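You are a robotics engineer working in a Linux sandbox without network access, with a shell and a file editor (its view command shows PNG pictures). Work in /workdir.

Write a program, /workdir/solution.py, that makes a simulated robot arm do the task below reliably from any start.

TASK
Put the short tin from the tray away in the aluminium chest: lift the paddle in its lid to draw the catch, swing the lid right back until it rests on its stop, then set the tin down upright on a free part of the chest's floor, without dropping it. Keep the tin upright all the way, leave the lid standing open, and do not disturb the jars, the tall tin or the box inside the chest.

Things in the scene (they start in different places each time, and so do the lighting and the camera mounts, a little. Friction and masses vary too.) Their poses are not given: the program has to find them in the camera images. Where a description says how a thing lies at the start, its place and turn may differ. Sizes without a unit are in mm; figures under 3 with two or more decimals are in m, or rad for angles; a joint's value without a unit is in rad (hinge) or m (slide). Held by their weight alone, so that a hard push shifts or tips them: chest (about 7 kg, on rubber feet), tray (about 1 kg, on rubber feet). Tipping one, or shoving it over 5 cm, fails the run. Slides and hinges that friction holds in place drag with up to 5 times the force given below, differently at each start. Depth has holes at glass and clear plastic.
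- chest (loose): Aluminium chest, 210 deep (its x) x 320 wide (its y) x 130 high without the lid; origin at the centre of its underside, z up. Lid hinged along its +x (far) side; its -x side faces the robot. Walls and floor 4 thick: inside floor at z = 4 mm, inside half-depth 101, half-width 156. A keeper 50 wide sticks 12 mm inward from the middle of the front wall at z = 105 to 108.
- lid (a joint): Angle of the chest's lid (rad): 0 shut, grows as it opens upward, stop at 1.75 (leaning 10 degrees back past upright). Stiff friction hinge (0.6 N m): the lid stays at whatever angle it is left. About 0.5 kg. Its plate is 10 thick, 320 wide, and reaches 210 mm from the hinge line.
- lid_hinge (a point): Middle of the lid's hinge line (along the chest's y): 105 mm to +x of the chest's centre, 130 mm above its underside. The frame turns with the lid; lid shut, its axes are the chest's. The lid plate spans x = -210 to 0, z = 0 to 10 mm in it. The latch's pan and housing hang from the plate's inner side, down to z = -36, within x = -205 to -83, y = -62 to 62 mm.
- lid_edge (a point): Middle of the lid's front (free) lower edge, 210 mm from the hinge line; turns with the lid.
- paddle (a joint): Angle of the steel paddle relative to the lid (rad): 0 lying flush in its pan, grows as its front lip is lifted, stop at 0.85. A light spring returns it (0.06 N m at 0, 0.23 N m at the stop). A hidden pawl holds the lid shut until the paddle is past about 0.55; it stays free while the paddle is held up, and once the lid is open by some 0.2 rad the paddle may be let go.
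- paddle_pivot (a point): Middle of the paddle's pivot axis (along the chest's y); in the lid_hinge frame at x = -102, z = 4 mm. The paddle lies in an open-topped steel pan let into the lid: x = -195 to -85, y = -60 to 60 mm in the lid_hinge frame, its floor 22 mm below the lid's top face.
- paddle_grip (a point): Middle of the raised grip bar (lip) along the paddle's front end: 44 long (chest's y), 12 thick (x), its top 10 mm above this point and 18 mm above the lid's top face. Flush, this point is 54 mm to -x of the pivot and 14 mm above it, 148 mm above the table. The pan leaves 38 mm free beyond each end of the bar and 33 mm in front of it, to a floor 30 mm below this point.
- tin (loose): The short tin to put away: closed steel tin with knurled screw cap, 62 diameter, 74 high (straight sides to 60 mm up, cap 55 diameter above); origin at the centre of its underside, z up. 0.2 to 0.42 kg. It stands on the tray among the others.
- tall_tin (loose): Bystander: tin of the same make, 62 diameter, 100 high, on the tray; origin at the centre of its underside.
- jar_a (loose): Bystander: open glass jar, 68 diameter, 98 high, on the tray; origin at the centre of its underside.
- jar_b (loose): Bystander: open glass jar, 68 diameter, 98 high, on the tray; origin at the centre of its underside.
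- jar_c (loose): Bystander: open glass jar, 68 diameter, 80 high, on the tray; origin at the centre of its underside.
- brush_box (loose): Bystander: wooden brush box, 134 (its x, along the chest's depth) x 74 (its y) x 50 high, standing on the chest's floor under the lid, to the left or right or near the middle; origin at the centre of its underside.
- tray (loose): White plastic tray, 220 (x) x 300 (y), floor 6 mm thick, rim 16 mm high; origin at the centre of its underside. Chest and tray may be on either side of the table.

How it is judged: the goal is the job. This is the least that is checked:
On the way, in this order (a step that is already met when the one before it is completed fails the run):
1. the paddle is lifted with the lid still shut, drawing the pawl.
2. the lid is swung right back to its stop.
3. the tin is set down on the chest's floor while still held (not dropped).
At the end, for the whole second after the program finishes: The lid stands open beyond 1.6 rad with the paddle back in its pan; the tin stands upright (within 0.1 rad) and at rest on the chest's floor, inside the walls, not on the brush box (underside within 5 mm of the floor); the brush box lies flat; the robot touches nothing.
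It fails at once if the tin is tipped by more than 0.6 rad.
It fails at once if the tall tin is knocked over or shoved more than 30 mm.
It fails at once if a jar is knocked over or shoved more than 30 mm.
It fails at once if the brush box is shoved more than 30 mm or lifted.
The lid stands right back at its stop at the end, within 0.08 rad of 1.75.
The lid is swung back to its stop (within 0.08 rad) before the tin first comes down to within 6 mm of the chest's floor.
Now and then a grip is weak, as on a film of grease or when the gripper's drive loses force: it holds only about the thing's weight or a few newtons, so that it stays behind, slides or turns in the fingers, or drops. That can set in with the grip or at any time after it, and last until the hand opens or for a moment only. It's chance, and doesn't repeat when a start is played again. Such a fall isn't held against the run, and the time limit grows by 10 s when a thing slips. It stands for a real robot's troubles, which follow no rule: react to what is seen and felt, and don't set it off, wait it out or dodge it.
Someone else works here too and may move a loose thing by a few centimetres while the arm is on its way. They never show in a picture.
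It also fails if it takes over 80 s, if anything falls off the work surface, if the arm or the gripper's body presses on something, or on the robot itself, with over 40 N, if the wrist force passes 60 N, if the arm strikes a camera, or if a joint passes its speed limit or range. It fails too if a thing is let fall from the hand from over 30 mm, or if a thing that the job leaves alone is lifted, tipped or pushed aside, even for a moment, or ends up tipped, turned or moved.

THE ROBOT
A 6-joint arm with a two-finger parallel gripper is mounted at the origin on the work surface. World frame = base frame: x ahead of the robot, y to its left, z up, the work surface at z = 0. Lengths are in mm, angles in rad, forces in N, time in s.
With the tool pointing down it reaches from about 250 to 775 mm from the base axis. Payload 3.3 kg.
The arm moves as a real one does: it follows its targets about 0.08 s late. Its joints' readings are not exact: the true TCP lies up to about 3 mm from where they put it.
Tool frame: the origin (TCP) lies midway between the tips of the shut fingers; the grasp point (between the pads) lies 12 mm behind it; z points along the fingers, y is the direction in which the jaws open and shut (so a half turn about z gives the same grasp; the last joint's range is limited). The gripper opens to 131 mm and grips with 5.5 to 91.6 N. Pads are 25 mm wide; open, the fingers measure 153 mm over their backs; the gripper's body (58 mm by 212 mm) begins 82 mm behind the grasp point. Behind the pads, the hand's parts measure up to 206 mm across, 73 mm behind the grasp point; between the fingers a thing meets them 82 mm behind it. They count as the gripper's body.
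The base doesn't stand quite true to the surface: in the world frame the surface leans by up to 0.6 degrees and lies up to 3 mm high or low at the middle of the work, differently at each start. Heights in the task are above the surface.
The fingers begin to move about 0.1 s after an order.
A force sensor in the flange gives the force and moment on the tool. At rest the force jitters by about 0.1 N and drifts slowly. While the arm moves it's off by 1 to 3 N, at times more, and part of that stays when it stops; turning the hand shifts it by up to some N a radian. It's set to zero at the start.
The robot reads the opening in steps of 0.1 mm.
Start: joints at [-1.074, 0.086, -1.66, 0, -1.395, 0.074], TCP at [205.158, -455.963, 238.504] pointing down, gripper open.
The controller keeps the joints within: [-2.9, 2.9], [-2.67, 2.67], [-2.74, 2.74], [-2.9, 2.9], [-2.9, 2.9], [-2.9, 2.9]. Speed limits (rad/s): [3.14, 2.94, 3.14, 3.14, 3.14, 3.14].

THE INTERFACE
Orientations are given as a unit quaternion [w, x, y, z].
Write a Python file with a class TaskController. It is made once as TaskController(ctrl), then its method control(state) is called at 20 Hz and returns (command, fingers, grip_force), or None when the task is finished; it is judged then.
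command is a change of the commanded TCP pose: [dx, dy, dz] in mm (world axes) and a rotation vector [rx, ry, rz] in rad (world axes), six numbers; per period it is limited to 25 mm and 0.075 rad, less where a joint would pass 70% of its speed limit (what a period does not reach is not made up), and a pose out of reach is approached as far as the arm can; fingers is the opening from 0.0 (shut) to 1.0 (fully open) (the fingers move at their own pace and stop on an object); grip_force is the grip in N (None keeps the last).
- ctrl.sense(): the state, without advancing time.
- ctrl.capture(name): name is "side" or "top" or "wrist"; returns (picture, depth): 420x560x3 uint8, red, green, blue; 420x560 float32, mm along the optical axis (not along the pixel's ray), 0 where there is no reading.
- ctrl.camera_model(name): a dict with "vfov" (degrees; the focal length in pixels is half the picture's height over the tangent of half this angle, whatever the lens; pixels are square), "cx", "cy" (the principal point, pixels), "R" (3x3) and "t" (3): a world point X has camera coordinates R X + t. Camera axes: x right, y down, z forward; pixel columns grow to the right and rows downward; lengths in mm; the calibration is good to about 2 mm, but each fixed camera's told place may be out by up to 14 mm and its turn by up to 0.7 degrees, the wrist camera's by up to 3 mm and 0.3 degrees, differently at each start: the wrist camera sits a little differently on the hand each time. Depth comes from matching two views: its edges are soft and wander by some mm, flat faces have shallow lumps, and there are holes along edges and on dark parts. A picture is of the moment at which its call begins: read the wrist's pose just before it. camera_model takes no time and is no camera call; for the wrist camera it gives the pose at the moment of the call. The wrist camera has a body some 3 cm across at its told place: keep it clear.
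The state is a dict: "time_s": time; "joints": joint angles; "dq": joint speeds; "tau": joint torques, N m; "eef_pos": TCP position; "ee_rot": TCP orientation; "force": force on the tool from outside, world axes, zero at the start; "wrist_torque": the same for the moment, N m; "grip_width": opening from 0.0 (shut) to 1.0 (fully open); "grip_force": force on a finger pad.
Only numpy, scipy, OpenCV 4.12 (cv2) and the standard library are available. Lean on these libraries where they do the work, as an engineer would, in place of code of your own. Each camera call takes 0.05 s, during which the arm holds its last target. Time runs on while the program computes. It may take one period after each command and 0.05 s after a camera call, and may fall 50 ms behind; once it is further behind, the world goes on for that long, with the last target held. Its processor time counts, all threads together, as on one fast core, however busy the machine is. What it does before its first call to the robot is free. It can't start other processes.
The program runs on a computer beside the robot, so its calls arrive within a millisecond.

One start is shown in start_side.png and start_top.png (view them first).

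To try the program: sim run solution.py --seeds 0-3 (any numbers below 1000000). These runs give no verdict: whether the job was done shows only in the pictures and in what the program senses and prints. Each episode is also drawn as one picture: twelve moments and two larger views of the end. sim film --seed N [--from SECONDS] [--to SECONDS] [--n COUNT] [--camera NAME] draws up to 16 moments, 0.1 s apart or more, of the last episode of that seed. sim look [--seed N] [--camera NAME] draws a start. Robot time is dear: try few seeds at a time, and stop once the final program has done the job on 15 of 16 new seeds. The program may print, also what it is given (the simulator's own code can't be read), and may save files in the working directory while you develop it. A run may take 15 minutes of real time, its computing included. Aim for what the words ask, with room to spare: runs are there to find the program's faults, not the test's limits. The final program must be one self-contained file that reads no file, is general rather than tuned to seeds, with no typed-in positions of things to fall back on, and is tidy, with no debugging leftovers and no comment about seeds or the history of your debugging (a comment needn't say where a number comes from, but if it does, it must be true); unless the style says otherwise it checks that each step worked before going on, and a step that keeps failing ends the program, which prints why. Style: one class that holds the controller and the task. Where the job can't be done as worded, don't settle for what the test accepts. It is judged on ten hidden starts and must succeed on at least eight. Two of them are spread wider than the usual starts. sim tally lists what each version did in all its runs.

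View /workdir/start_side.png

View /workdir/start_top.png

```bash
cd /workdir; ls -la; sim --help; sim run --help; sim film --help; sim look --help; nproc; python3 -c "import cv2,scipy,numpy;print(cv2.__version__,scipy.__version__,numpy.__version__)"; python3 -c "import matplotlib"
```

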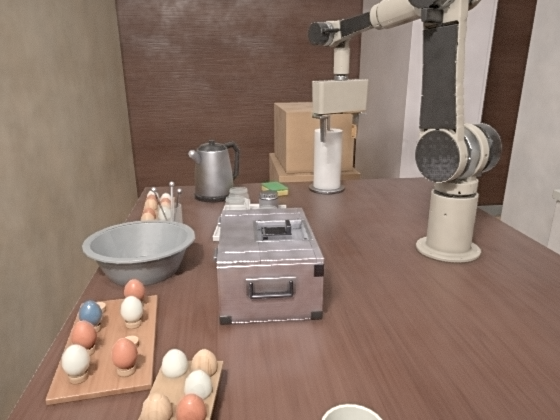

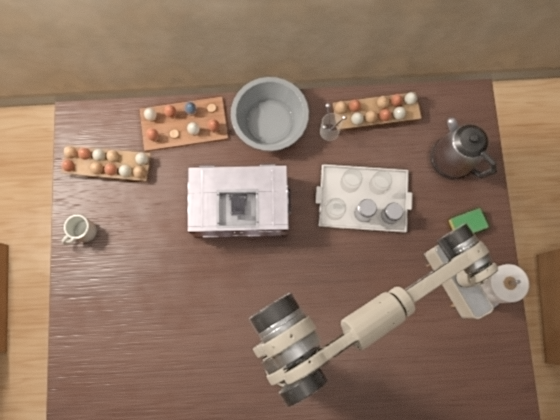

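```text
total 600
drwxr-xr-x  3 agent agent   4096 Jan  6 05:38 .
drwxr-xr-x 23 root  root    4096 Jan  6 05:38 ..
drwxr-xr-x  2 agent agent   4096 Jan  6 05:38 pics
-rw-r--r--  1 agent agent 303214 Jan  1  1970 start_side.png
-rw-r--r--  1 agent agent 293747 Jan  1  1970 start_top.png
usage: sim [-h] {run,look,film,tally} ...

positional arguments:
  {run,look,film,tally}

options:
  -h, --help            show this help message and exit
usage: sim run [-h] [--seeds SEEDS] [--film] program

positional arguments:
  program

options:
  -h, --help     show this help message and exit
  --seeds SEEDS
  --film
usage: sim film [-h] [--seed SEED] [--from START] [--to STOP] [--n N]
                [--camera CAMERA]

options:
  -h, --help       show this help message and exit
  --seed SEED
  --from START
  --to STOP
  --n N
  --camera CAMERA
usage: sim look [-h] [--seed SEED] [--camera CAMERA]

options:
  -h, --help       show this help message and exit
  --seed SEED
  --camera CAMERA
4
4.12.0 1.16.1 2.3.5
Traceback (most recent call last):
  File "<string>", line 1, in <module>
    import matplotlib
ModuleNotFoundError: No module named 'matplotlib'
```

```bash
cd /workdir; for s in 1 2 3 4 5 6 7 8 9; do sim look --seed $s --camera top; done; sim look --seed 1 --camera wrist; ls pics
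```

```text
picture: /workdir/pics/look_1.png
picture: /workdir/pics/look_2.png
picture: /workdir/pics/look_3.png
picture: /workdir/pics/look_4.png
picture: /workdir/pics/look_5.png
picture: /workdir/pics/look_6.png
picture: /workdir/pics/look_7.png
picture: /workdir/pics/look_8.png
picture: /workdir/pics/look_9.png
picture: /workdir/pics/look_10.png
look_1.png
look_10.png
look_2.png
look_3.png
look_4.png
look_5.png
look_6.png
look_7.png
look_8.png
look_9.png
```

```bash
cd /workdir; python3 -c "
import cv2,numpy as np
I=[cv2.imread(f'pics/look_{i}.png') for i in range(1,10)];print(I[0].shape)
cv2.imwrite('m.png',np.vstack([np.hstack(I[i*3:i*3+3]) for i in range(3)]))"
```

View /workdir/m.png

View /workdir/pics/look_10.png

```text
(420, 560, 3)
```

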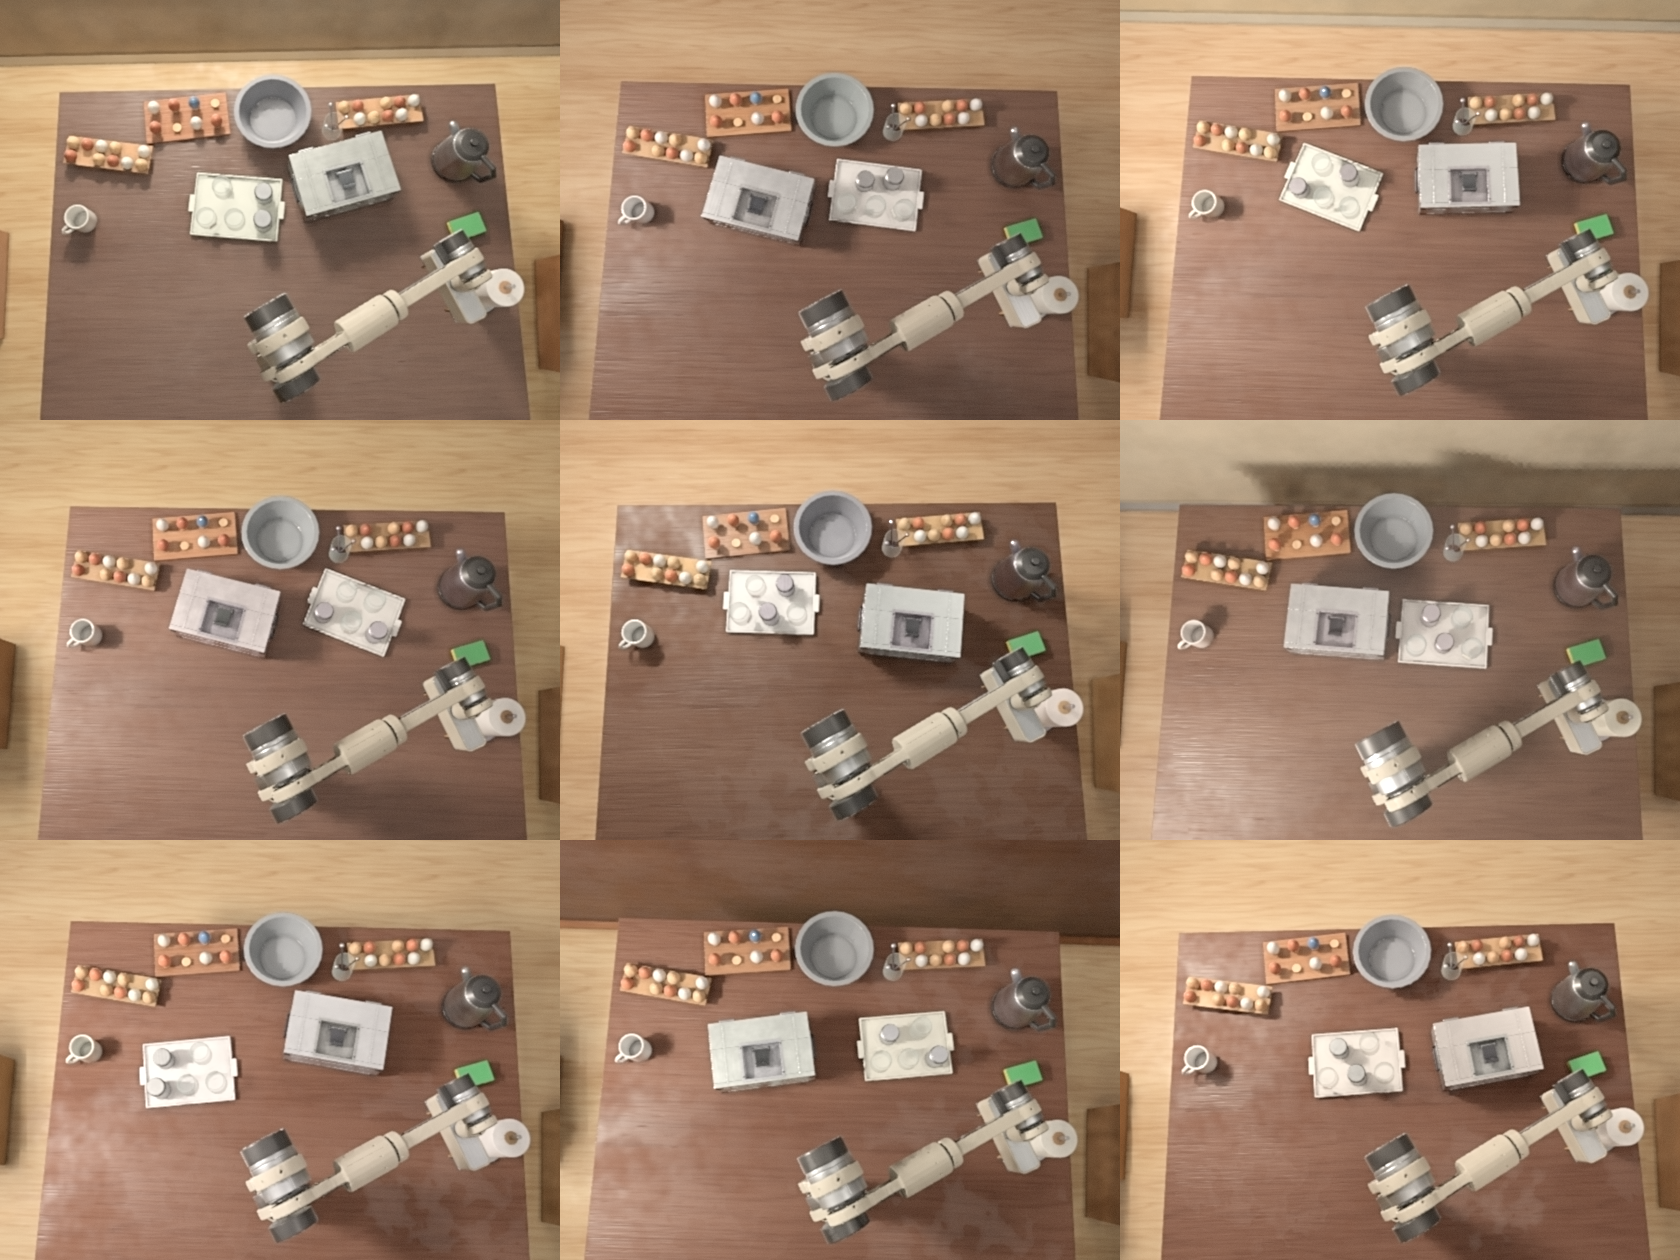

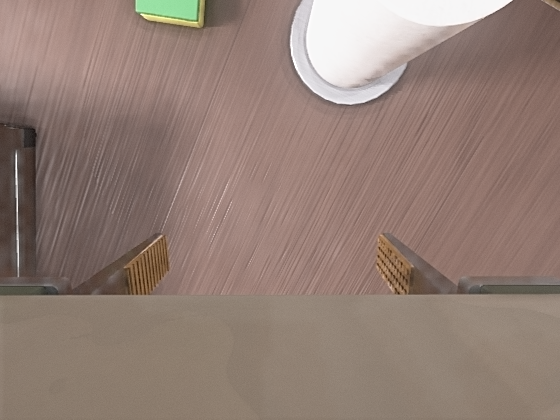

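```bash
cd /workdir; mkdir -p d; cat > probe.py <<'E'
import numpy as np, pickle, time
from scipy.spatial.transform import Rotation as Ro
np.set_printoptions(precision=3,suppress=True)
class TaskController:
    def __init__(s,c): s.c=c
    def control(s,st):
        out={'st':st}
        for n in('top','side','wrist'):
            m=s.c.camera_model(n); out[n]=(m,)+tuple(s.c.capture(n))
            R=np.array(m['R']);t=np.array(m['t']);print(n,m['vfov'],m['cx'],m['cy'],-R.T@t,m.keys())
        print(st)
        q=st['ee_rot'];T=Ro.from_quat(q,scalar_first=True).as_matrix()
        print(T,T.T@(-R.T@t-st['eef_pos']),T.T@R.T)
        pickle.dump(out,open('d/p_%d.pk'%(abs(out['top'][0]['t'][0])*1000),'wb'))
        return None
E
sim run probe.py --seeds 1-3; ls d
```

```text
seed 1: ran (1.45 s)
  peaks (forces smoothed over 0.04 s; joint_speed as a share of its limit): {'wrist_N': 0.03, 'joint_speed': 0.0}
  printed:
    top 41.590245493860174 275.6501112372372 208.51587537155334 [ 131.111   27.433 1895.986] dict_keys(['vfov', 'cx', 'cy', 'R', 't'])
    side 50.34956517421153 281.609459166824 215.44753916756454 [ 633.5   1099.592  485.951] dict_keys(['vfov', 'cx', 'cy', 'R', 't'])
    wrist 68.42667240261896 282.1993756541351 207.2905780280045 [ 230.218 -522.801  422.452] dict_keys(['vfov', 'cx', 'cy', 'R', 't'])
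    {'time_s': 0.0, 'joints': array([-1.074,  0.087, -1.661,  0.   , -1.395,  0.074]), 'dq': array([-0.   ,  0.001, -0.003, -0.   ,  0.003,  0.002]), 'tau': array([  0.165, -28.458,  19.136,  -0.955,   0.022,   0.006]), 'eef_pos': array([ 205.079, -455.747,  238.072]), 'ee_rot': array([-0.   ,  0.84 , -0.543, -0.   ]), 'force': array([0., 0., 0.]), 'wrist_torque': array([0.01 , 0.007, 0.004]), 'grip_force': 0.0, 'grip_width': 0.9998932764140877}
    [[ 0.41  -0.912 -0.   ]
     [-0.912 -0.41   0.001]
     [-0.001 -0.    -1.   ]] [  71.298    4.58  -184.445] [[ 0.001 -0.971 -0.24 ]
     [ 1.     0.001 -0.002]
     [ 0.002 -0.24   0.971]]
seed 2: ran (1.45 s)
  peaks (forces smoothed over 0.04 s; joint_speed as a share of its limit): {'wrist_N': 0.03, 'joint_speed': 0.0}
  printed:
    top 41.590245493860174 275.6501112372372 208.51587537155334 [ 130.505   26.293 1906.383] dict_keys(['vfov', 'cx', 'cy', 'R', 't'])
    side 50.34956517421153 281.609459166824 215.44753916756454 [ 627.053 1104.614  518.396] dict_keys(['vfov', 'cx', 'cy', 'R', 't'])
    wrist 68.42667240261896 282.1993756541351 207.2905780280045 [ 230.217 -522.803  422.453] dict_keys(['vfov', 'cx', 'cy', 'R', 't'])
    {'time_s': 0.0, 'joints': array([-1.074,  0.087, -1.661,  0.   , -1.395,  0.074]), 'dq': array([-0.001, -0.001,  0.002,  0.001,  0.001, -0.002]), 'tau': array([ -0.124, -28.398,  19.145,  -0.999,   0.024,  -0.005]), 'eef_pos': array([ 205.096, -455.737,  238.075]), 'ee_rot': array([-0.   ,  0.84 , -0.543, -0.   ]), 'force': array([0., 0., 0.]), 'wrist_torque': array([-0.   ,  0.001,  0.001]), 'grip_force': 0.0, 'grip_width': 0.9998932764140877}
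    [[ 0.41  -0.912 -0.   ]
     [-0.912 -0.41   0.001]
     [-0.001 -0.    -1.   ]] [  71.3      4.599 -184.443] [[ 0.001 -0.971 -0.24 ]
     [ 1.     0.001 -0.002]
     [ 0.002 -0.24   0.971]]
seed 3: ran (1.45 s)
  peaks (forces smoothed over 0.04 s; joint_speed as a share of its limit): {'wrist_N': 0.03, 'joint_speed': 0.0}
  printed:
    top 41.590245493860174 275.6501112372372 208.51587537155334 [ 127.056   17.742 1901.044] dict_keys(['vfov', 'cx', 'cy', 'R', 't'])
    side 50.34956517421153 281.609459166824 215.44753916756454 [ 604.303 1115.976  479.265] dict_keys(['vfov', 'cx', 'cy', 'R', 't'])
    wrist 68.42667240261896 282.1993756541351 207.2905780280045 [ 230.224 -522.8    422.451] dict_keys(['vfov', 'cx', 'cy', 'R', 't'])
    {'time_s': 0.0, 'joints': array([-1.074,  0.087, -1.661,  0.   , -1.395,  0.074]), 'dq': array([-0.001,  0.002,  0.   ,  0.002,  0.   , -0.001]), 'tau': array([ -0.216, -22.482,  23.032,  -1.008,  -0.002,  -0.001]), 'eef_pos': array([ 205.095, -455.747,  238.068]), 'ee_rot': array([-0.   ,  0.84 , -0.543, -0.   ]), 'force': array([0., 0., 0.]), 'wrist_torque': array([-0.008,  0.001,  0.006]), 'grip_force': 0.0, 'grip_width': 0.9998932764140877}
    [[ 0.41  -0.912 -0.   ]
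     [-0.912 -0.41   0.001]
     [-0.001 -0.    -1.   ]] [  71.297    4.586 -184.446] [[ 0.001 -0.971 -0.24 ]
     [ 1.     0.001 -0.002]
     [ 0.002 -0.24   0.971]]
3 run
p_13875.pk
p_50470.pk
p_6008.pk
```

```bash
cd /workdir; cat > u.py <<'E'
import numpy as np,cv2,pickle,glob
np.set_printoptions(precision=3,suppress=True,linewidth=200)
def cloud(m,d):
    f=210/np.tan(np.radians(m['vfov'])/2);v,u=np.mgrid[:420,:560]
    P=np.dstack([(u-m['cx'])/f*d,(v-m['cy'])/f*d,d]);return (P-np.array(m['t']))@np.array(m['R'])
def col(z,d,lo=-10,hi=170):
    c=cv2.applyColorMap(np.clip((z-lo)/(hi-lo)*255,0,255).astype('u1'),cv2.COLORMAP_TURBO);c[d==0]=0;return c
E
python3 -c "
from u import *
r=[]
for f in glob.glob('d/p_*'):
    o=pickle.load(open(f,'rb'));m,I,d=o['top'];P=cloud(m,d)
    r.append(np.hstack([I[...,::-1],col(P[...,2],d),col(P[...,2],d,-25,25)]))
cv2.imwrite('m.png',np.vstack(r))"
```

View /workdir/m.png

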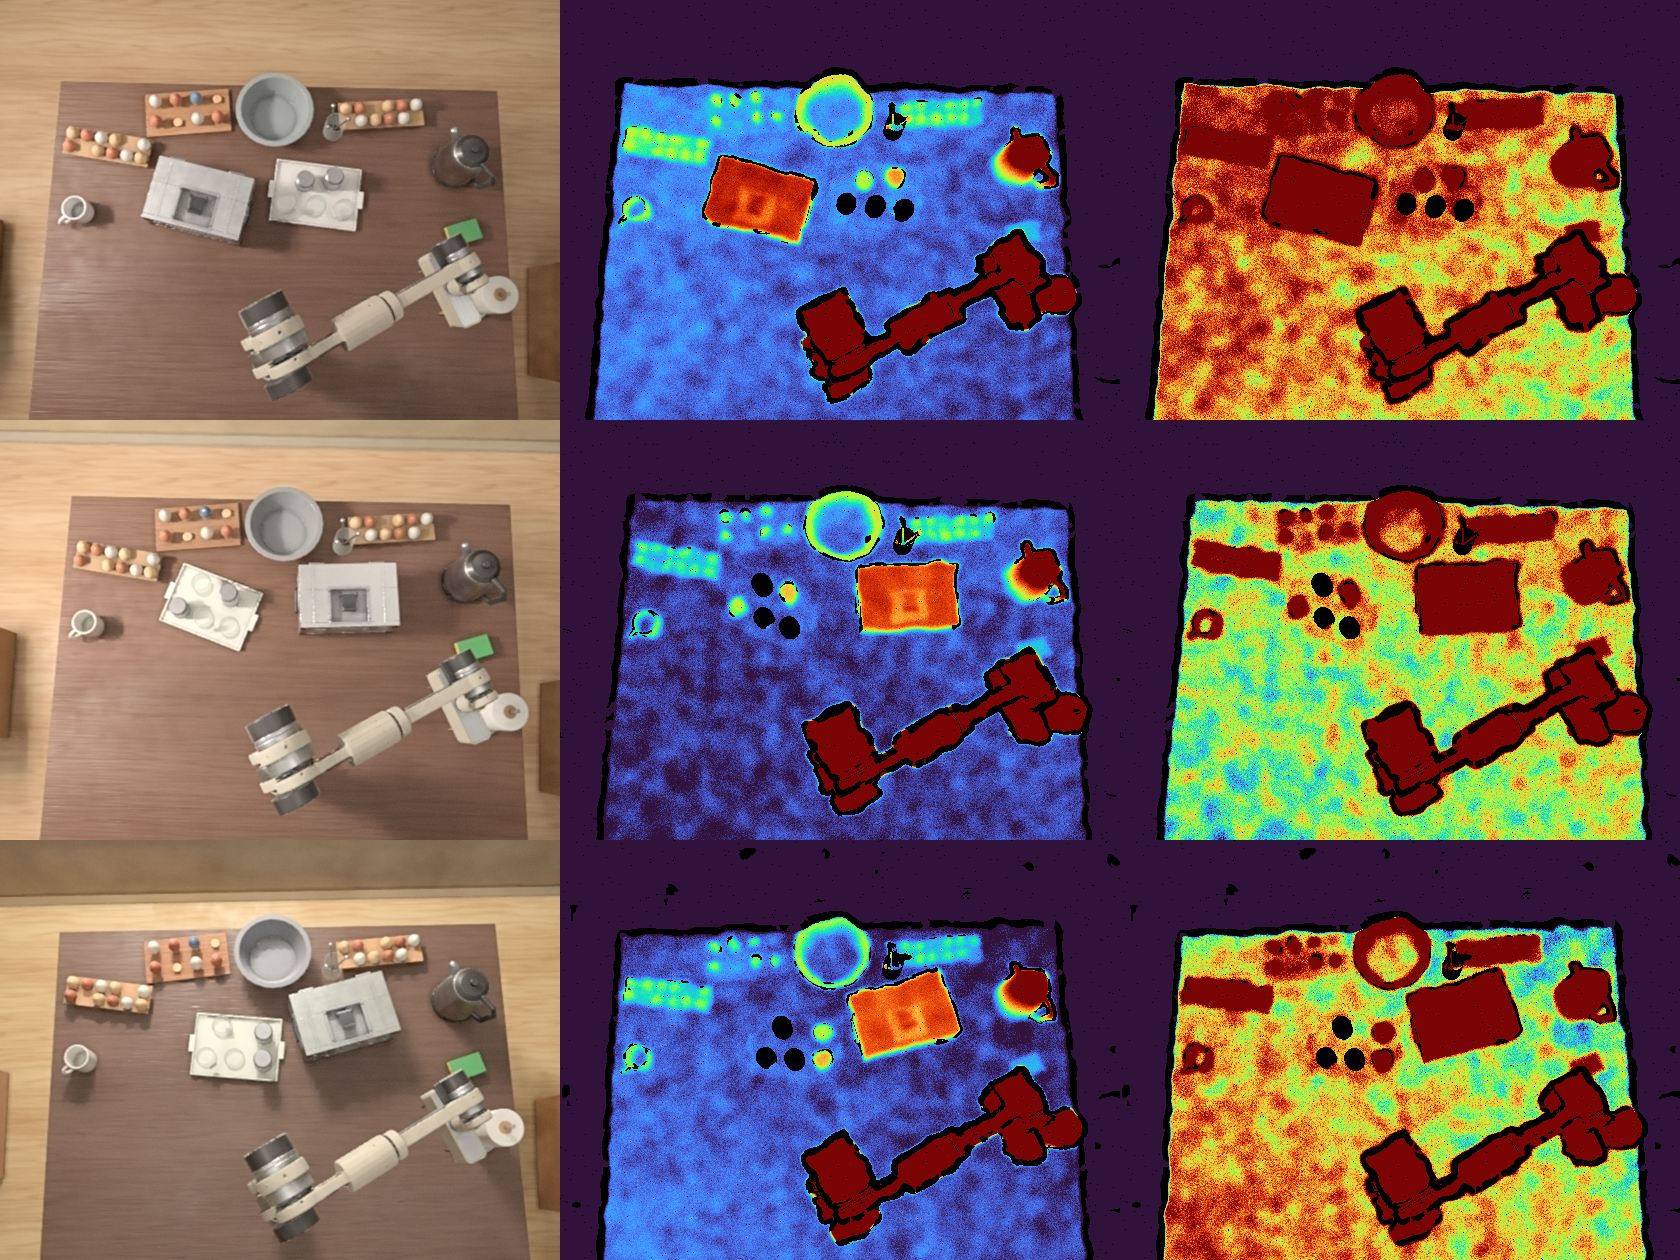

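```bash
cd /workdir; cat > probe.py <<'E'
import numpy as np, pickle, cv2
from scipy.spatial.transform import Rotation as Ro
np.set_printoptions(precision=3,suppress=True)
def cloud(m,d):
    f=210/np.tan(np.radians(m['vfov'])/2);v,u=np.mgrid[:420,:560]
    P=np.dstack([(u-m['cx'])/f*d,(v-m['cy'])/f*d,d]);return (P-np.array(m['t']))@np.array(m['R'])
def hand(yaw,tilt=0): return Ro.from_euler('ZYX',[yaw,-tilt,np.pi])
class TaskController:
    def __init__(s,c): s.c=c; s.g=s.run(); s.log=[];s.v=[]
    def control(s,st):
        s.st=st;s.log.append(st);return next(s.g,None)
    def move(s,p,R,f=1.):
        p0=s.st['eef_pos'].copy();R0=Ro.from_quat(s.st['ee_rot'],scalar_first=True);rv=(R*R0.inv()).as_rotvec()
        n=int(max(np.linalg.norm(p-p0)/12,np.linalg.norm(rv)/.035,8));u=np.linspace(0,1,n+1);u=u*u*(3-2*u)
        for d in np.diff(u): yield np.r_[(p-p0)*d,rv*d],f,20
        for i in range(8): yield np.zeros(6),f,20
        print(s.st['time_s'],s.st['eef_pos']-p,s.st['joints'],s.st['force'])
    def snap(s,n='wrist'):
        m=s.c.camera_model(n);s.v.append((n,s.c.sense(),m)+tuple(s.c.capture(n)));return s.v[-1]
    def run(s):
        _,_,m,I,d=s.snap('top');P=cloud(m,d)
        k=((d>0)&(P[...,2]>110)&(P[...,2]<175)).astype('u1');k=cv2.morphologyEx(cv2.medianBlur(k,3),cv2.MORPH_OPEN,np.ones((5,5)))
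        n,L,S,_=cv2.connectedComponentsWithStats(k);i=1+S[1:,4].argmax()
        c,wh,a=cv2.minAreaRect(P[(L==i)&(d>0)][:,:2].astype('f4'));a=np.radians((a+45)%90-45);print(c,wh,a)
        c=np.r_[c,0];ex=np.array([np.cos(a),np.sin(a),0]);Z=np.array([0,0,1.])
        yield from s.move(c-60*ex+300*Z,hand(a));s.snap()
        yield from s.move(c-60*ex+210*Z,hand(a),.55);s.snap();s.snap('side')
        yield from s.move(c-110*ex+210*Z,hand(a,.8),.55);s.snap();s.snap('side')
        yield from s.move(c-110*ex+300*Z,hand(a,.5),0);s.snap();s.snap('side')
        t=np.array([500,-np.sign(c[1])*220,230])
        yield from s.move(t,hand(0));s.snap()
        yield from s.move(t-60*Z,hand(1.2));s.snap();s.snap('side')
        pickle.dump((s.log,s.v),open('d/q_%d.pk'%(abs(m['t'][0])*1000),'wb'))
E
sim run probe.py --seeds 1-2; python3 -c "
from u import *
for j,f in enumerate(sorted(glob.glob('d/q_*'))):
    l,v=pickle.load(open(f,'rb'));r=[]
    for n,st,m,I,d in v:
        if n=='wrist': r.append(np.vstack([I[...,::-1],col(cloud(m,d)[...,2],d)]))
    cv2.imwrite(f'm{j}.png',np.vstack([np.hstack(r[:3]),np.hstack(r[3:])]))
    r=[I[...,::-1] for n,st,m,I,d in v if n=='side']
    cv2.imwrite(f's{j}.png',cv2.resize(np.vstack([np.hstack(r[:2]),np.hstack(r[2:])]),None,fx=1.5,fy=1.5))"
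```

View /workdir/m0.png

View /workdir/s0.png

```text
seed 1: ran (11.65 s)
  peaks (forces smoothed over 0.04 s; joint_speed as a share of its limit): {'wrist_N': 4.97, 'joint_speed': 0.65}
  printed:
    (580.1807861328125, -186.61456298828125) (224.88331604003906, 325.9867248535156) 0.2583337996278725
    2.45 [-0.229  0.065  0.427] [-0.303  0.222 -1.375  0.    -1.544 -0.562] [ 0.701  4.058 -0.258]
    3.3 [-0.125  0.001 -1.097] [-0.303  0.254 -1.533  0.    -1.358 -0.562] [0.647 3.998 0.181]
    4.9 [ 0.901 -1.489  2.619] [-0.826 -0.159 -2.11   0.886 -0.959 -1.53 ] [-1.49   3.484  1.925]
    5.8 [-0.742  2.276 -2.177] [-0.607 -0.168 -1.827  0.41  -1.178 -0.964] [-0.362  3.647  1.485]
    8.1 [-0.01  -2.081 -0.611] [ 0.48   0.208 -1.543 -0.002 -1.394  0.481] [1.294 3.038 0.362]
    10.25 [0.365 1.034 1.842] [ 0.482  0.243 -1.626  0.003 -1.271 -0.72 ] [-1.024  5.6    0.22 ]
seed 2: ran (13.3 s)
  peaks (forces smoothed over 0.04 s; joint_speed as a share of its limit): {'wrist_N': 4.71, 'joint_speed': 0.6}
  printed:
    (516.1661376953125, 270.7437438964844) (331.4788818359375, 226.9694061279297) -0.2435111942774663
    3.7 [-0.361 -0.194  0.627] [ 0.626  0.168 -1.437 -0.001 -1.535  0.87 ] [0.054 0.441 0.25 ]
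    4.55 [-0.086 -0.186 -1.299] [ 0.626  0.203 -1.593 -0.001 -1.349  0.869] [0.527 1.014 0.352]
    6.15 [0.708 1.158 2.026] [ 1.176 -0.073 -2.201 -0.929 -1.087  1.908] [-0.426  1.543  0.592]
    7.05 [-0.55  -1.55  -2.092] [ 1.013 -0.131 -1.889 -0.502 -1.261  1.38 ] [-0.354  0.872  0.561]
    9.75 [-0.122  0.757  0.677] [-0.347  0.207 -1.541  0.002 -1.396 -0.345] [-0.176  1.06   0.308]
    11.9 [ 0.634 -0.023  0.959] [-0.347  0.243 -1.628  0.001 -1.269 -1.548] [-1.145  1.307  0.542]
seed 1 drawn, picture: /workdir/pics/film_5_1.png
seed 2 drawn, picture: /workdir/pics/film_5_2.png
2 run
```

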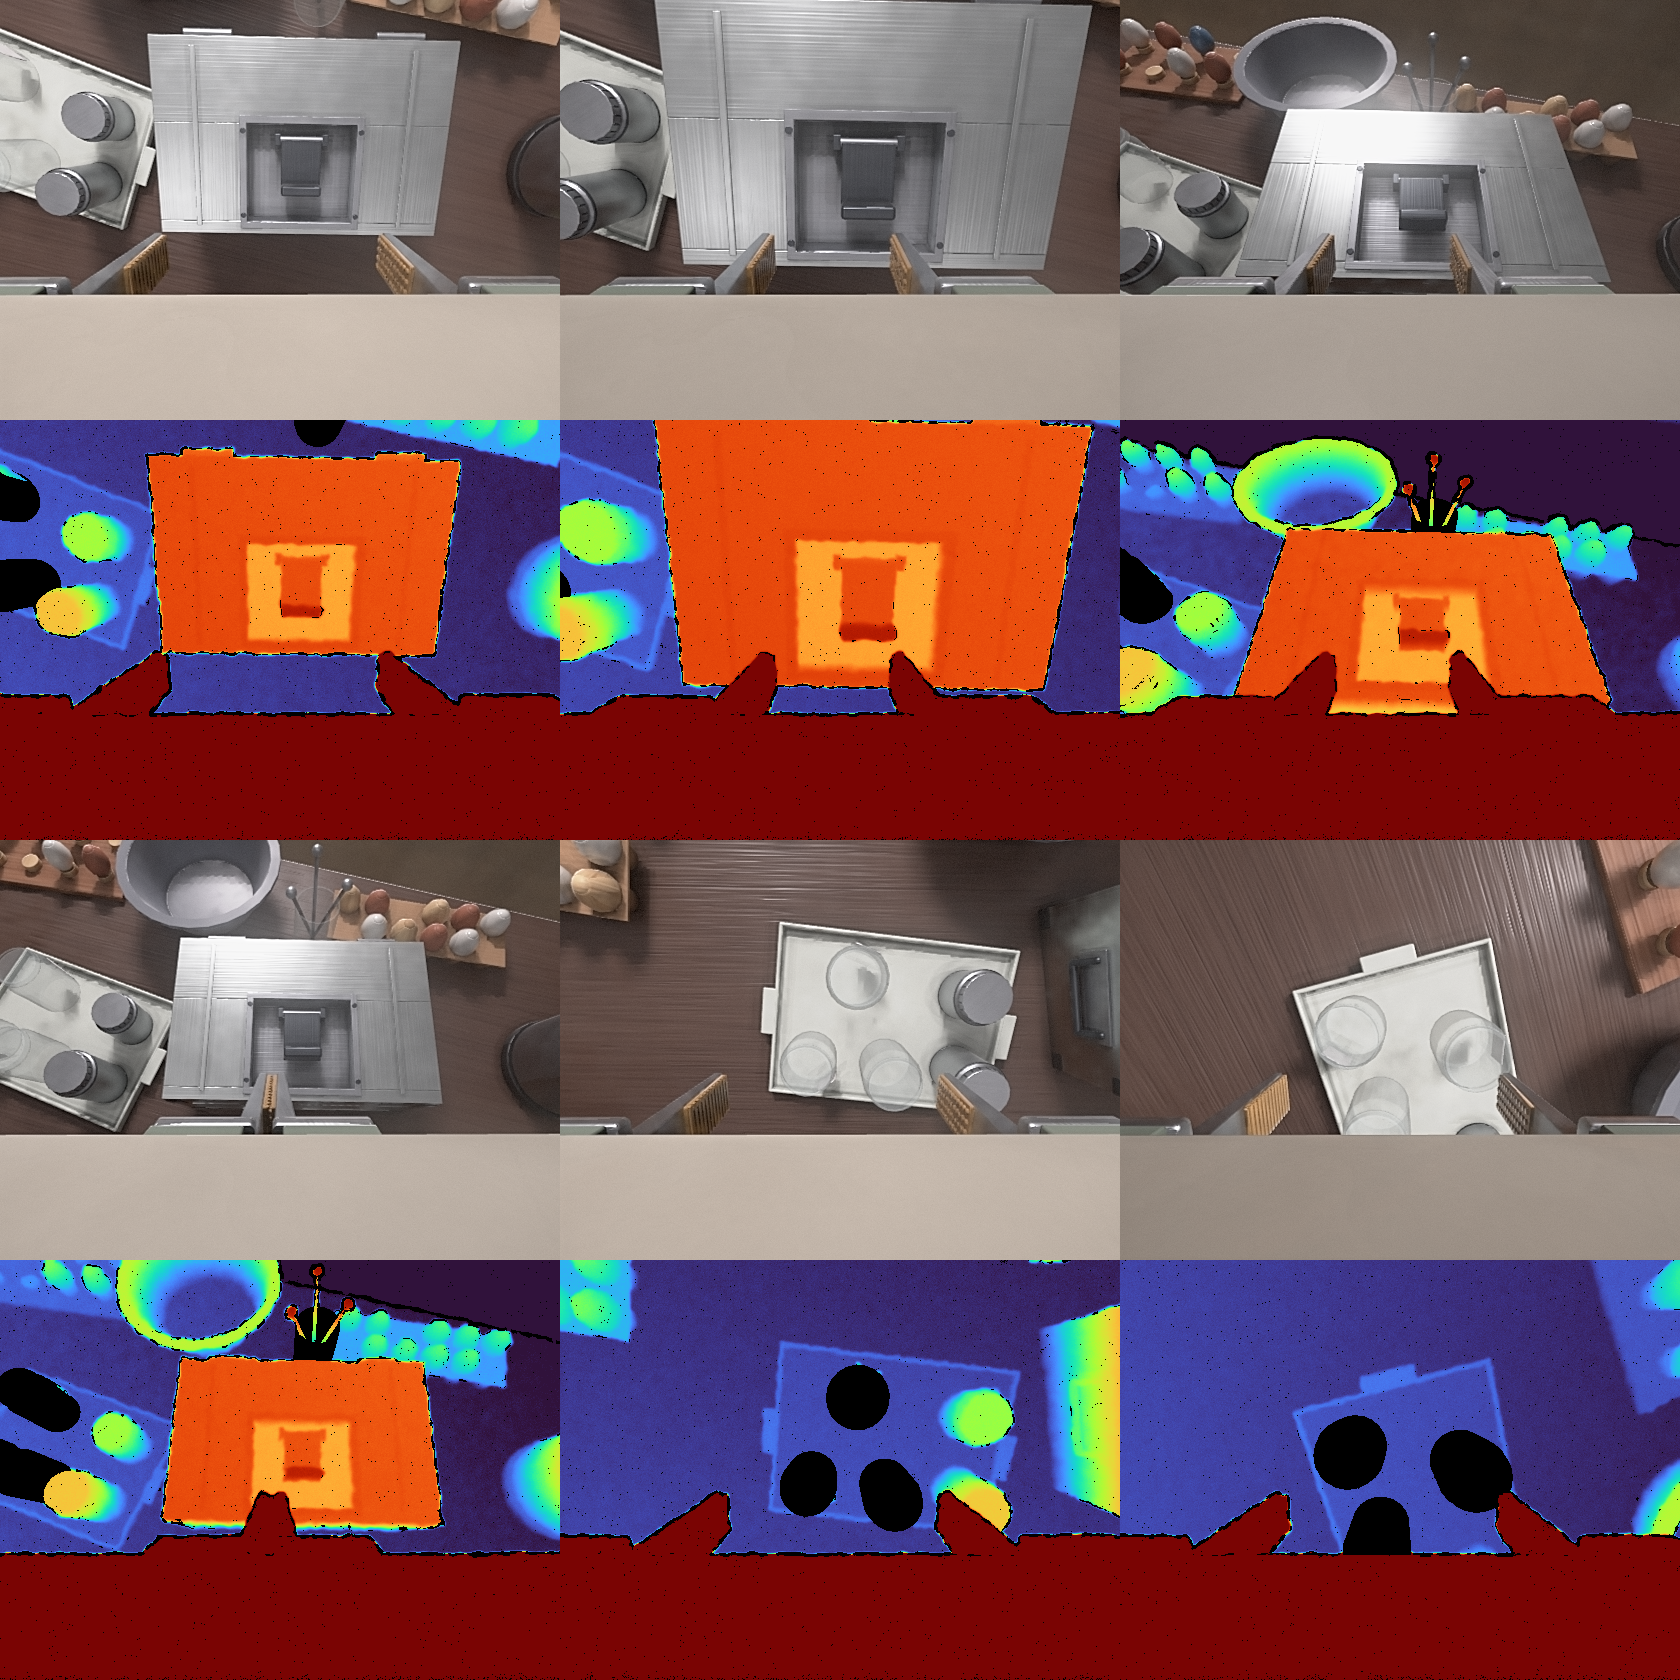

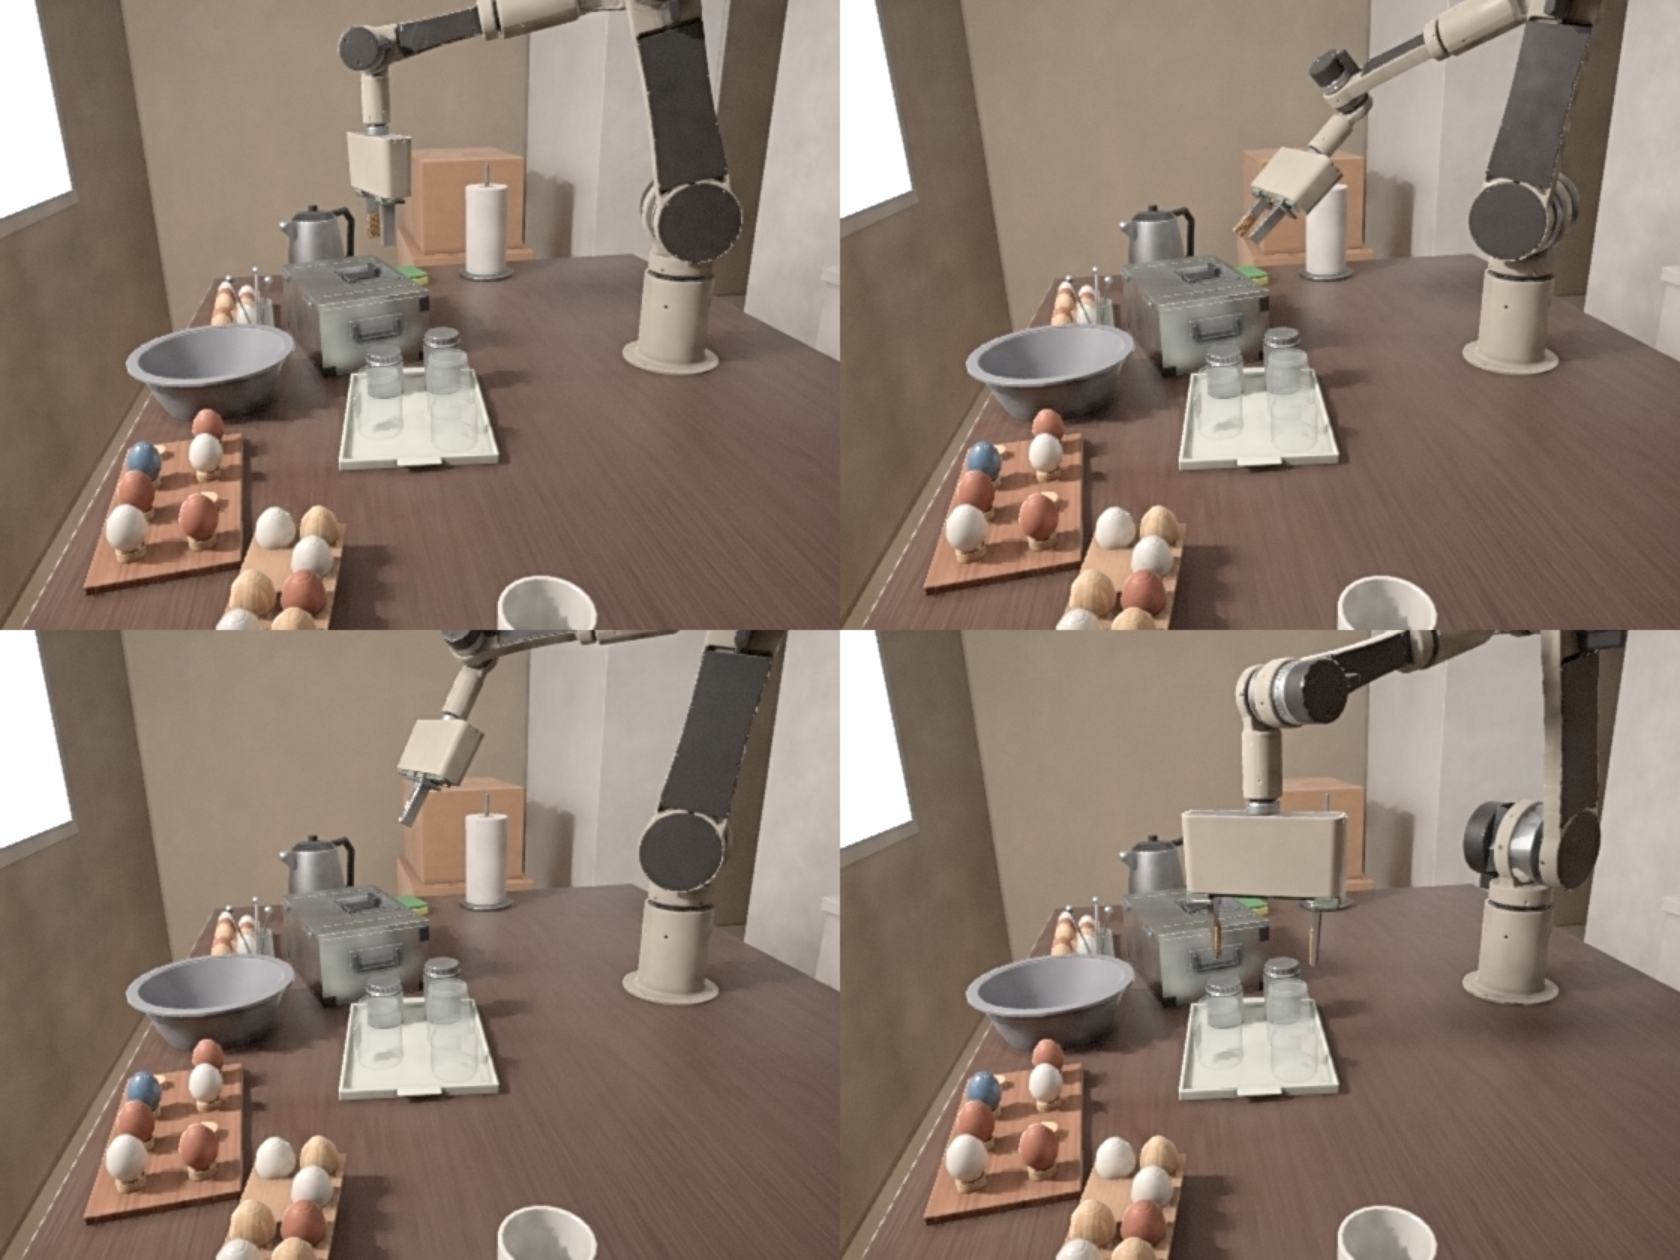

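```bash
cd /workdir; cat > fit.py <<'E'
from u import *
from scipy.spatial.transform import Rotation as Ro
L=[];V=[]
for f in sorted(glob.glob('d/q_*')):
    l,v=pickle.load(open(f,'rb'));L+=l;V.append(v)
q=np.array([s['joints'] for s in L]);p=np.array([s['eef_pos'] for s in L]);R=Ro.from_quat([s['ee_rot'] for s in L],scalar_first=True)
R1=Ro.from_euler('z',q[:,0]);R2=R1*Ro.from_euler('y',q[:,1]);R3=R2*Ro.from_euler('y',-q[:,2])
import itertools
for a,b,c in itertools.product([1,-1],repeat=3):
    E=(R3*Ro.from_euler('ZYZ',q[:,3:]*[a,b,c])).inv()*R;print(a,b,c,E.mean().as_rotvec(),(E*E.mean().inv()).magnitude().max())
A=np.concatenate([r.as_matrix() for r in(R1,R2,R3,R)],2)[:,:,[0,1,2,3,5,6,8,9,10,11]].reshape(-1,10)
x=np.linalg.lstsq(A,p.ravel())[0];print(x,np.abs(A@x-p.ravel()).max())
for s in L[38:100]:print(round(s['time_s'],2),s['eef_pos'],s['force'],round(s['grip_width'],3))
for v in V:
  for n,st,m,I,d in v:
    if n!='wrist':continue
    P=cloud(m,d);T=Ro.from_quat(st['ee_rot'],scalar_first=True).as_matrix();Q=(P-st['eef_pos'])@T
    for z0 in(0,140):
        k=(d>0)&(abs(P[...,2]-z0)<9)
        if k.sum()<8000:continue
        X=P[k]
        for i in range(4):
            c=np.linalg.lstsq(np.c_[X[:,:2]-X[:,:2].mean(0),np.ones(len(X))],X[:,2])[0];r=(X[:,:2]-X[:,:2].mean(0))@c[:2]+c[2]-X[:,2];X=X[abs(r)<2.5*r.std()]
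        print(z0,c*[1000,1000,1],r.std().round(2),end=' | ')
    k=(d>0)&(Q[...,2]<5)&(Q[...,2]>-60)&(abs(Q[...,0])<25)
    for sg in(1,-1):
        F=Q[k&(Q[...,1]*sg>0)];print(np.percentile(F,[5,50,95],axis=0).T.round(1).ravel(),end='')
    print()
E
python3 fit.py
```

```text
1 1 1 [3.029 0.276 0.787] 3.10074444754208
1 1 -1 [3.077 0.    0.433] 1.2168711113787882
1 -1 1 [-0.    -0.     3.142] 6.586048020860688e-16
1 -1 -1 [0.    0.    2.816] 3.1218257887565777
-1 1 1 [-2.98  -0.166 -0.747] 3.1047324777906544
-1 1 -1 [ 3.033 -0.     0.803] 1.6442782296511467
-1 -1 1 [ 0.309 -0.041 -3.125] 1.6877477626845057
-1 -1 -1 [-0.     0.077  3.061] 3.0160910736859776
[ 33.976 -36.406 260.806   2.276 390.766  -6.457 435.278  -0.436  -2.246 341.318] 41.69604381715544
1.95 [ 514.912 -206.549  300.164] [ 2.414  5.145 -0.349] 1.0
2.0 [ 518.383 -204.191  300.563] [ 1.542  4.618 -0.078] 1.0
2.05 [ 520.721 -202.691  300.699] [1.497 4.828 0.247] 1.0
2.1 [ 521.892 -201.996  300.605] [1.426 4.488 0.027] 1.0
2.15 [ 522.079 -201.94   300.461] [ 0.79   3.849 -0.37 ] 1.0
2.2 [ 521.994 -201.889  300.428] [ 0.714  3.756 -0.183] 1.0
2.25 [ 521.98  -201.884  300.443] [ 0.714  3.83  -0.175] 1.0
2.3 [ 521.951 -201.901  300.418] [ 0.968  4.083 -0.331] 1.0
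2.35 [ 521.962 -201.892  300.42 ] [ 0.735  3.887 -0.314] 1.0
2.4 [ 521.959 -201.903  300.427] [ 0.483  3.914 -0.11 ] 1.0
2.45 [ 521.943 -201.877  300.427] [ 0.701  4.058 -0.258] 1.0
2.55 [ 522.021 -201.923  300.552] [ 0.445  4.125 -0.357] 1.0
2.6 [ 522.152 -201.971  299.967] [-0.4    4.621  2.728] 1.0
2.65 [ 523.797 -202.469  294.955] [1.392 4.474 5.047] 0.961
2.7 [ 525.109 -202.891  283.83 ] [1.53  2.956 4.271] 0.889
2.75 [ 524.939 -202.807  268.032] [1.23  3.612 3.365] 0.807
2.8 [ 523.931 -202.512  250.304] [0.696 3.598 1.468] 0.719
2.85 [ 522.707 -202.118  233.449] [ 1.71   3.907 -1.736] 0.631
2.9 [ 521.473 -201.738  219.836] [ 0.301  4.669 -3.269] 0.578
2.95 [ 520.474 -201.418  211.541] [-0.448  3.895 -3.229] 0.56
3.0 [ 520.494 -201.438  208.88 ] [ 0.011  4.136 -2.024] 0.553
3.05 [ 521.102 -201.605  208.899] [ 1.102  4.015 -0.176] 0.551
3.1 [ 521.403 -201.713  208.894] [0.698 4.318 0.133] 0.55
3.15 [ 521.632 -201.78   208.882] [1.131 4.401 0.189] 0.55
3.2 [ 521.814 -201.831  208.9  ] [ 1.217  4.46  -0.004] 0.55
3.25 [ 521.945 -201.885  208.88 ] [ 1.315  4.494 -0.1  ] 0.55
3.3 [ 522.047 -201.941  208.903] [0.647 3.998 0.181] 0.55
3.45 [ 522.37  -202.005  208.951] [ 0.328  4.656 -0.297] 0.55
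3.5 [ 523.541 -202.106  209.805] [ 1.242  4.779 -0.386] 0.55
3.55 [ 524.812 -202.212  210.559] [ 2.468  4.969 -0.028] 0.55
3.6 [ 524.564 -202.27   210.616] [ 2.292  4.349 -0.848] 0.55
3.65 [ 522.899 -202.459  210.409] [ 1.75   4.497 -1.018] 0.55
3.7 [ 520.587 -202.84   210.381] [ 1.43   3.973 -0.844] 0.55
3.75 [ 517.976 -203.394  210.603] [2.95  4.615 0.184] 0.55
3.8 [ 515.154 -204.047  211.023] [2.145 4.17  0.618] 0.55
3.85 [ 512.095 -204.781  211.495] [ 1.536  4.668 -0.049] 0.55
3.9 [ 508.856 -205.554  211.976] [-0.326  4.228  0.438] 0.55
3.95 [ 505.467 -206.341  212.394] [-1.191  3.55  -1.218] 0.55
4.0 [ 501.995 -207.155  212.774] [-0.291  4.372  0.322] 0.55
4.05 [ 498.518 -207.954  213.119] [-0.013  4.836  1.587] 0.55
4.1 [ 495.07  -208.776  213.383] [-0.992  3.952  1.075] 0.55
4.15 [ 491.762 -209.614  213.629] [-0.355  3.315  1.93 ] 0.55
4.2 [ 488.593 -210.495  213.787] [-1.284  3.052  1.385] 0.55
4.25 [ 485.652 -211.37   213.885] [-1.333  2.611  0.949] 0.55
4.3 [ 482.963 -212.265  213.875] [-0.739  3.664  1.191] 0.55
4.35 [ 480.743 -213.535  213.806] [-1.462  3.774  1.8  ] 0.55
4.4 [ 479.12  -215.585  213.707] [-1.87   3.5    2.246] 0.55
4.45 [ 477.637 -217.028  213.436] [-2.173  2.896  1.535] 0.55
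4.5 [ 476.319 -217.5    212.992] [-1.828  3.65   1.613] 0.55
4.55 [ 475.544 -217.794  212.713] [-1.461  3.517  1.108] 0.55
4.6 [ 475.2   -217.745  212.674] [-1.347  3.339  1.386] 0.55
4.65 [ 475.051 -217.315  212.665] [-1.213  2.973  1.821] 0.55
4.7 [ 474.949 -216.948  212.651] [-1.528  3.296  1.46 ] 0.55
4.75 [ 474.874 -216.686  212.634] [-1.261  3.847  1.696] 0.55
4.8 [ 474.834 -216.483  212.647] [-1.249  3.859  1.783] 0.55
4.85 [ 474.788 -216.332  212.646] [-1.102  3.654  1.669] 0.55
4.9 [ 474.732 -216.205  212.619] [-1.49   3.484  1.925] 0.55
5.05 [ 474.73  -215.799  212.645] [-1.854  2.224  2.094] 0.55
5.1 [ 473.602 -214.182  211.807] [-1.485  3.605 -1.439] 0.55
5.15 [ 471.024 -212.204  213.651] [-2.42   3.079 -3.235] 0.511
5.2 [ 468.793 -211.415  222.133] [-3.189  3.839 -3.163] 0.44
5.25 [ 468.29  -211.905  237.536] [-2.093  4.538 -3.537] 0.356
0 [-10.08    9.644  -1.379] 1.91 | 140 [-12.079   6.504 138.136] 0.87 | [ -9.7   4.6  10.1  63.8  65.1  73.3 -57.5 -37.8  -8.3][-10.2   3.9   9.8 -79.7 -68.4 -67.2 -57.5 -37.2  -7.9]
0 [-8.549 11.795 -0.024] 2.39 | 140 [-12.253   6.454 138.54 ] 0.79 | [ -8.7   7.2  10.2  34.   36.6  45.1 -57.  -39.2  -7.4][ -9.8   5.6  10.  -49.  -39.7 -37.8 -57.  -37.3  -7.2]
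0 [-17.961  10.489  -1.745] 2.65 | 140 [-10.47    8.304 137.177] 0.82 | [ -9.    7.2  10.2  34.2  36.5  46.3 -57.  -39.3  -8. ][-10.    5.6   9.9 -49.7 -39.7 -37.8 -57.5 -38.   -7.1]
0 [-11.08   11.388  -1.481] 2.84 | 140 [-10.484   8.155 136.846] 0.86 | [ -1.    9.8  10.5   0.4   4.2  30.  -57.6 -41.6 -10.6][ -2.3   8.9  10.1 -13.3  -5.   -0.7 -57.7 -44.2 -10. ]
0 [-17.472   3.03   -1.251] 2.2 | [ -9.6   4.8  10.3  63.6  65.1  74.  -57.5 -37.9  -8.1][-10.5   3.8   9.7 -78.  -68.5 -67.3 -57.2 -36.8  -8.1]
0 [-16.938  -4.333  -0.386] 1.87 | [ -9.7   4.9  10.1  63.5  64.9  75.3 -57.2 -37.4  -6.8][-10.    3.8   9.7 -77.4 -68.4 -67.2 -57.4 -36.9  -7.7]
0 [-1.717  8.434 -0.525] 1.2 | 140 [ -4.      9.306 139.652] 0.87 | [-11.    3.4   9.   66.   67.5  75.3 -57.2 -37.1  -7.8][-10.9   3.1   9.1 -75.1 -65.9 -64.5 -57.  -36.4  -7.4]
0 [-0.607  7.849  0.117] 1.18 | 140 [ -3.888   9.096 140.   ] 0.79 | [ -9.9   5.9   9.2  36.4  39.1  49.5 -57.3 -38.7  -7.6][-11.    5.5   9.4 -45.6 -37.2 -34.8 -57.4 -38.1  -7.3]
0 [ 6.394  5.085 -1.397] 3.72 | 140 [ -3.31   13.177 136.243] 0.83 | [ -9.9   5.9   9.2  36.4  38.9  49.9 -57.5 -38.6  -7.5][-11.5   5.3   9.2 -47.9 -37.2 -35.  -57.3 -38.5  -8.2]
0 [ 1.957  6.91  -2.898] 2.43 | 140 [ -2.688  11.459 136.602] 0.86 | [ -2.    8.2   9.4   0.4   4.8  11.9 -56.7 -42.5  -9.5][ -3.6   8.    9.3 -29.9  -3.9  -0.4 -57.3 -44.6  -9.1]
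0 [ 0.794 13.585 -3.199] 2.15 | [-10.7   3.5   9.   66.1  67.6  76.6 -57.5 -36.8  -7.2][-11.1   3.    9.  -74.5 -66.  -64.6 -57.1 -36.4  -7.6]
0 [ 4.392 15.303 -1.757] 2.42 | [-11.    3.3   8.9  66.1  67.6  77.2 -57.1 -36.9  -7.7][-10.8   3.3   9.  -74.2 -65.8 -64.5 -57.1 -36.4  -7.6]
```

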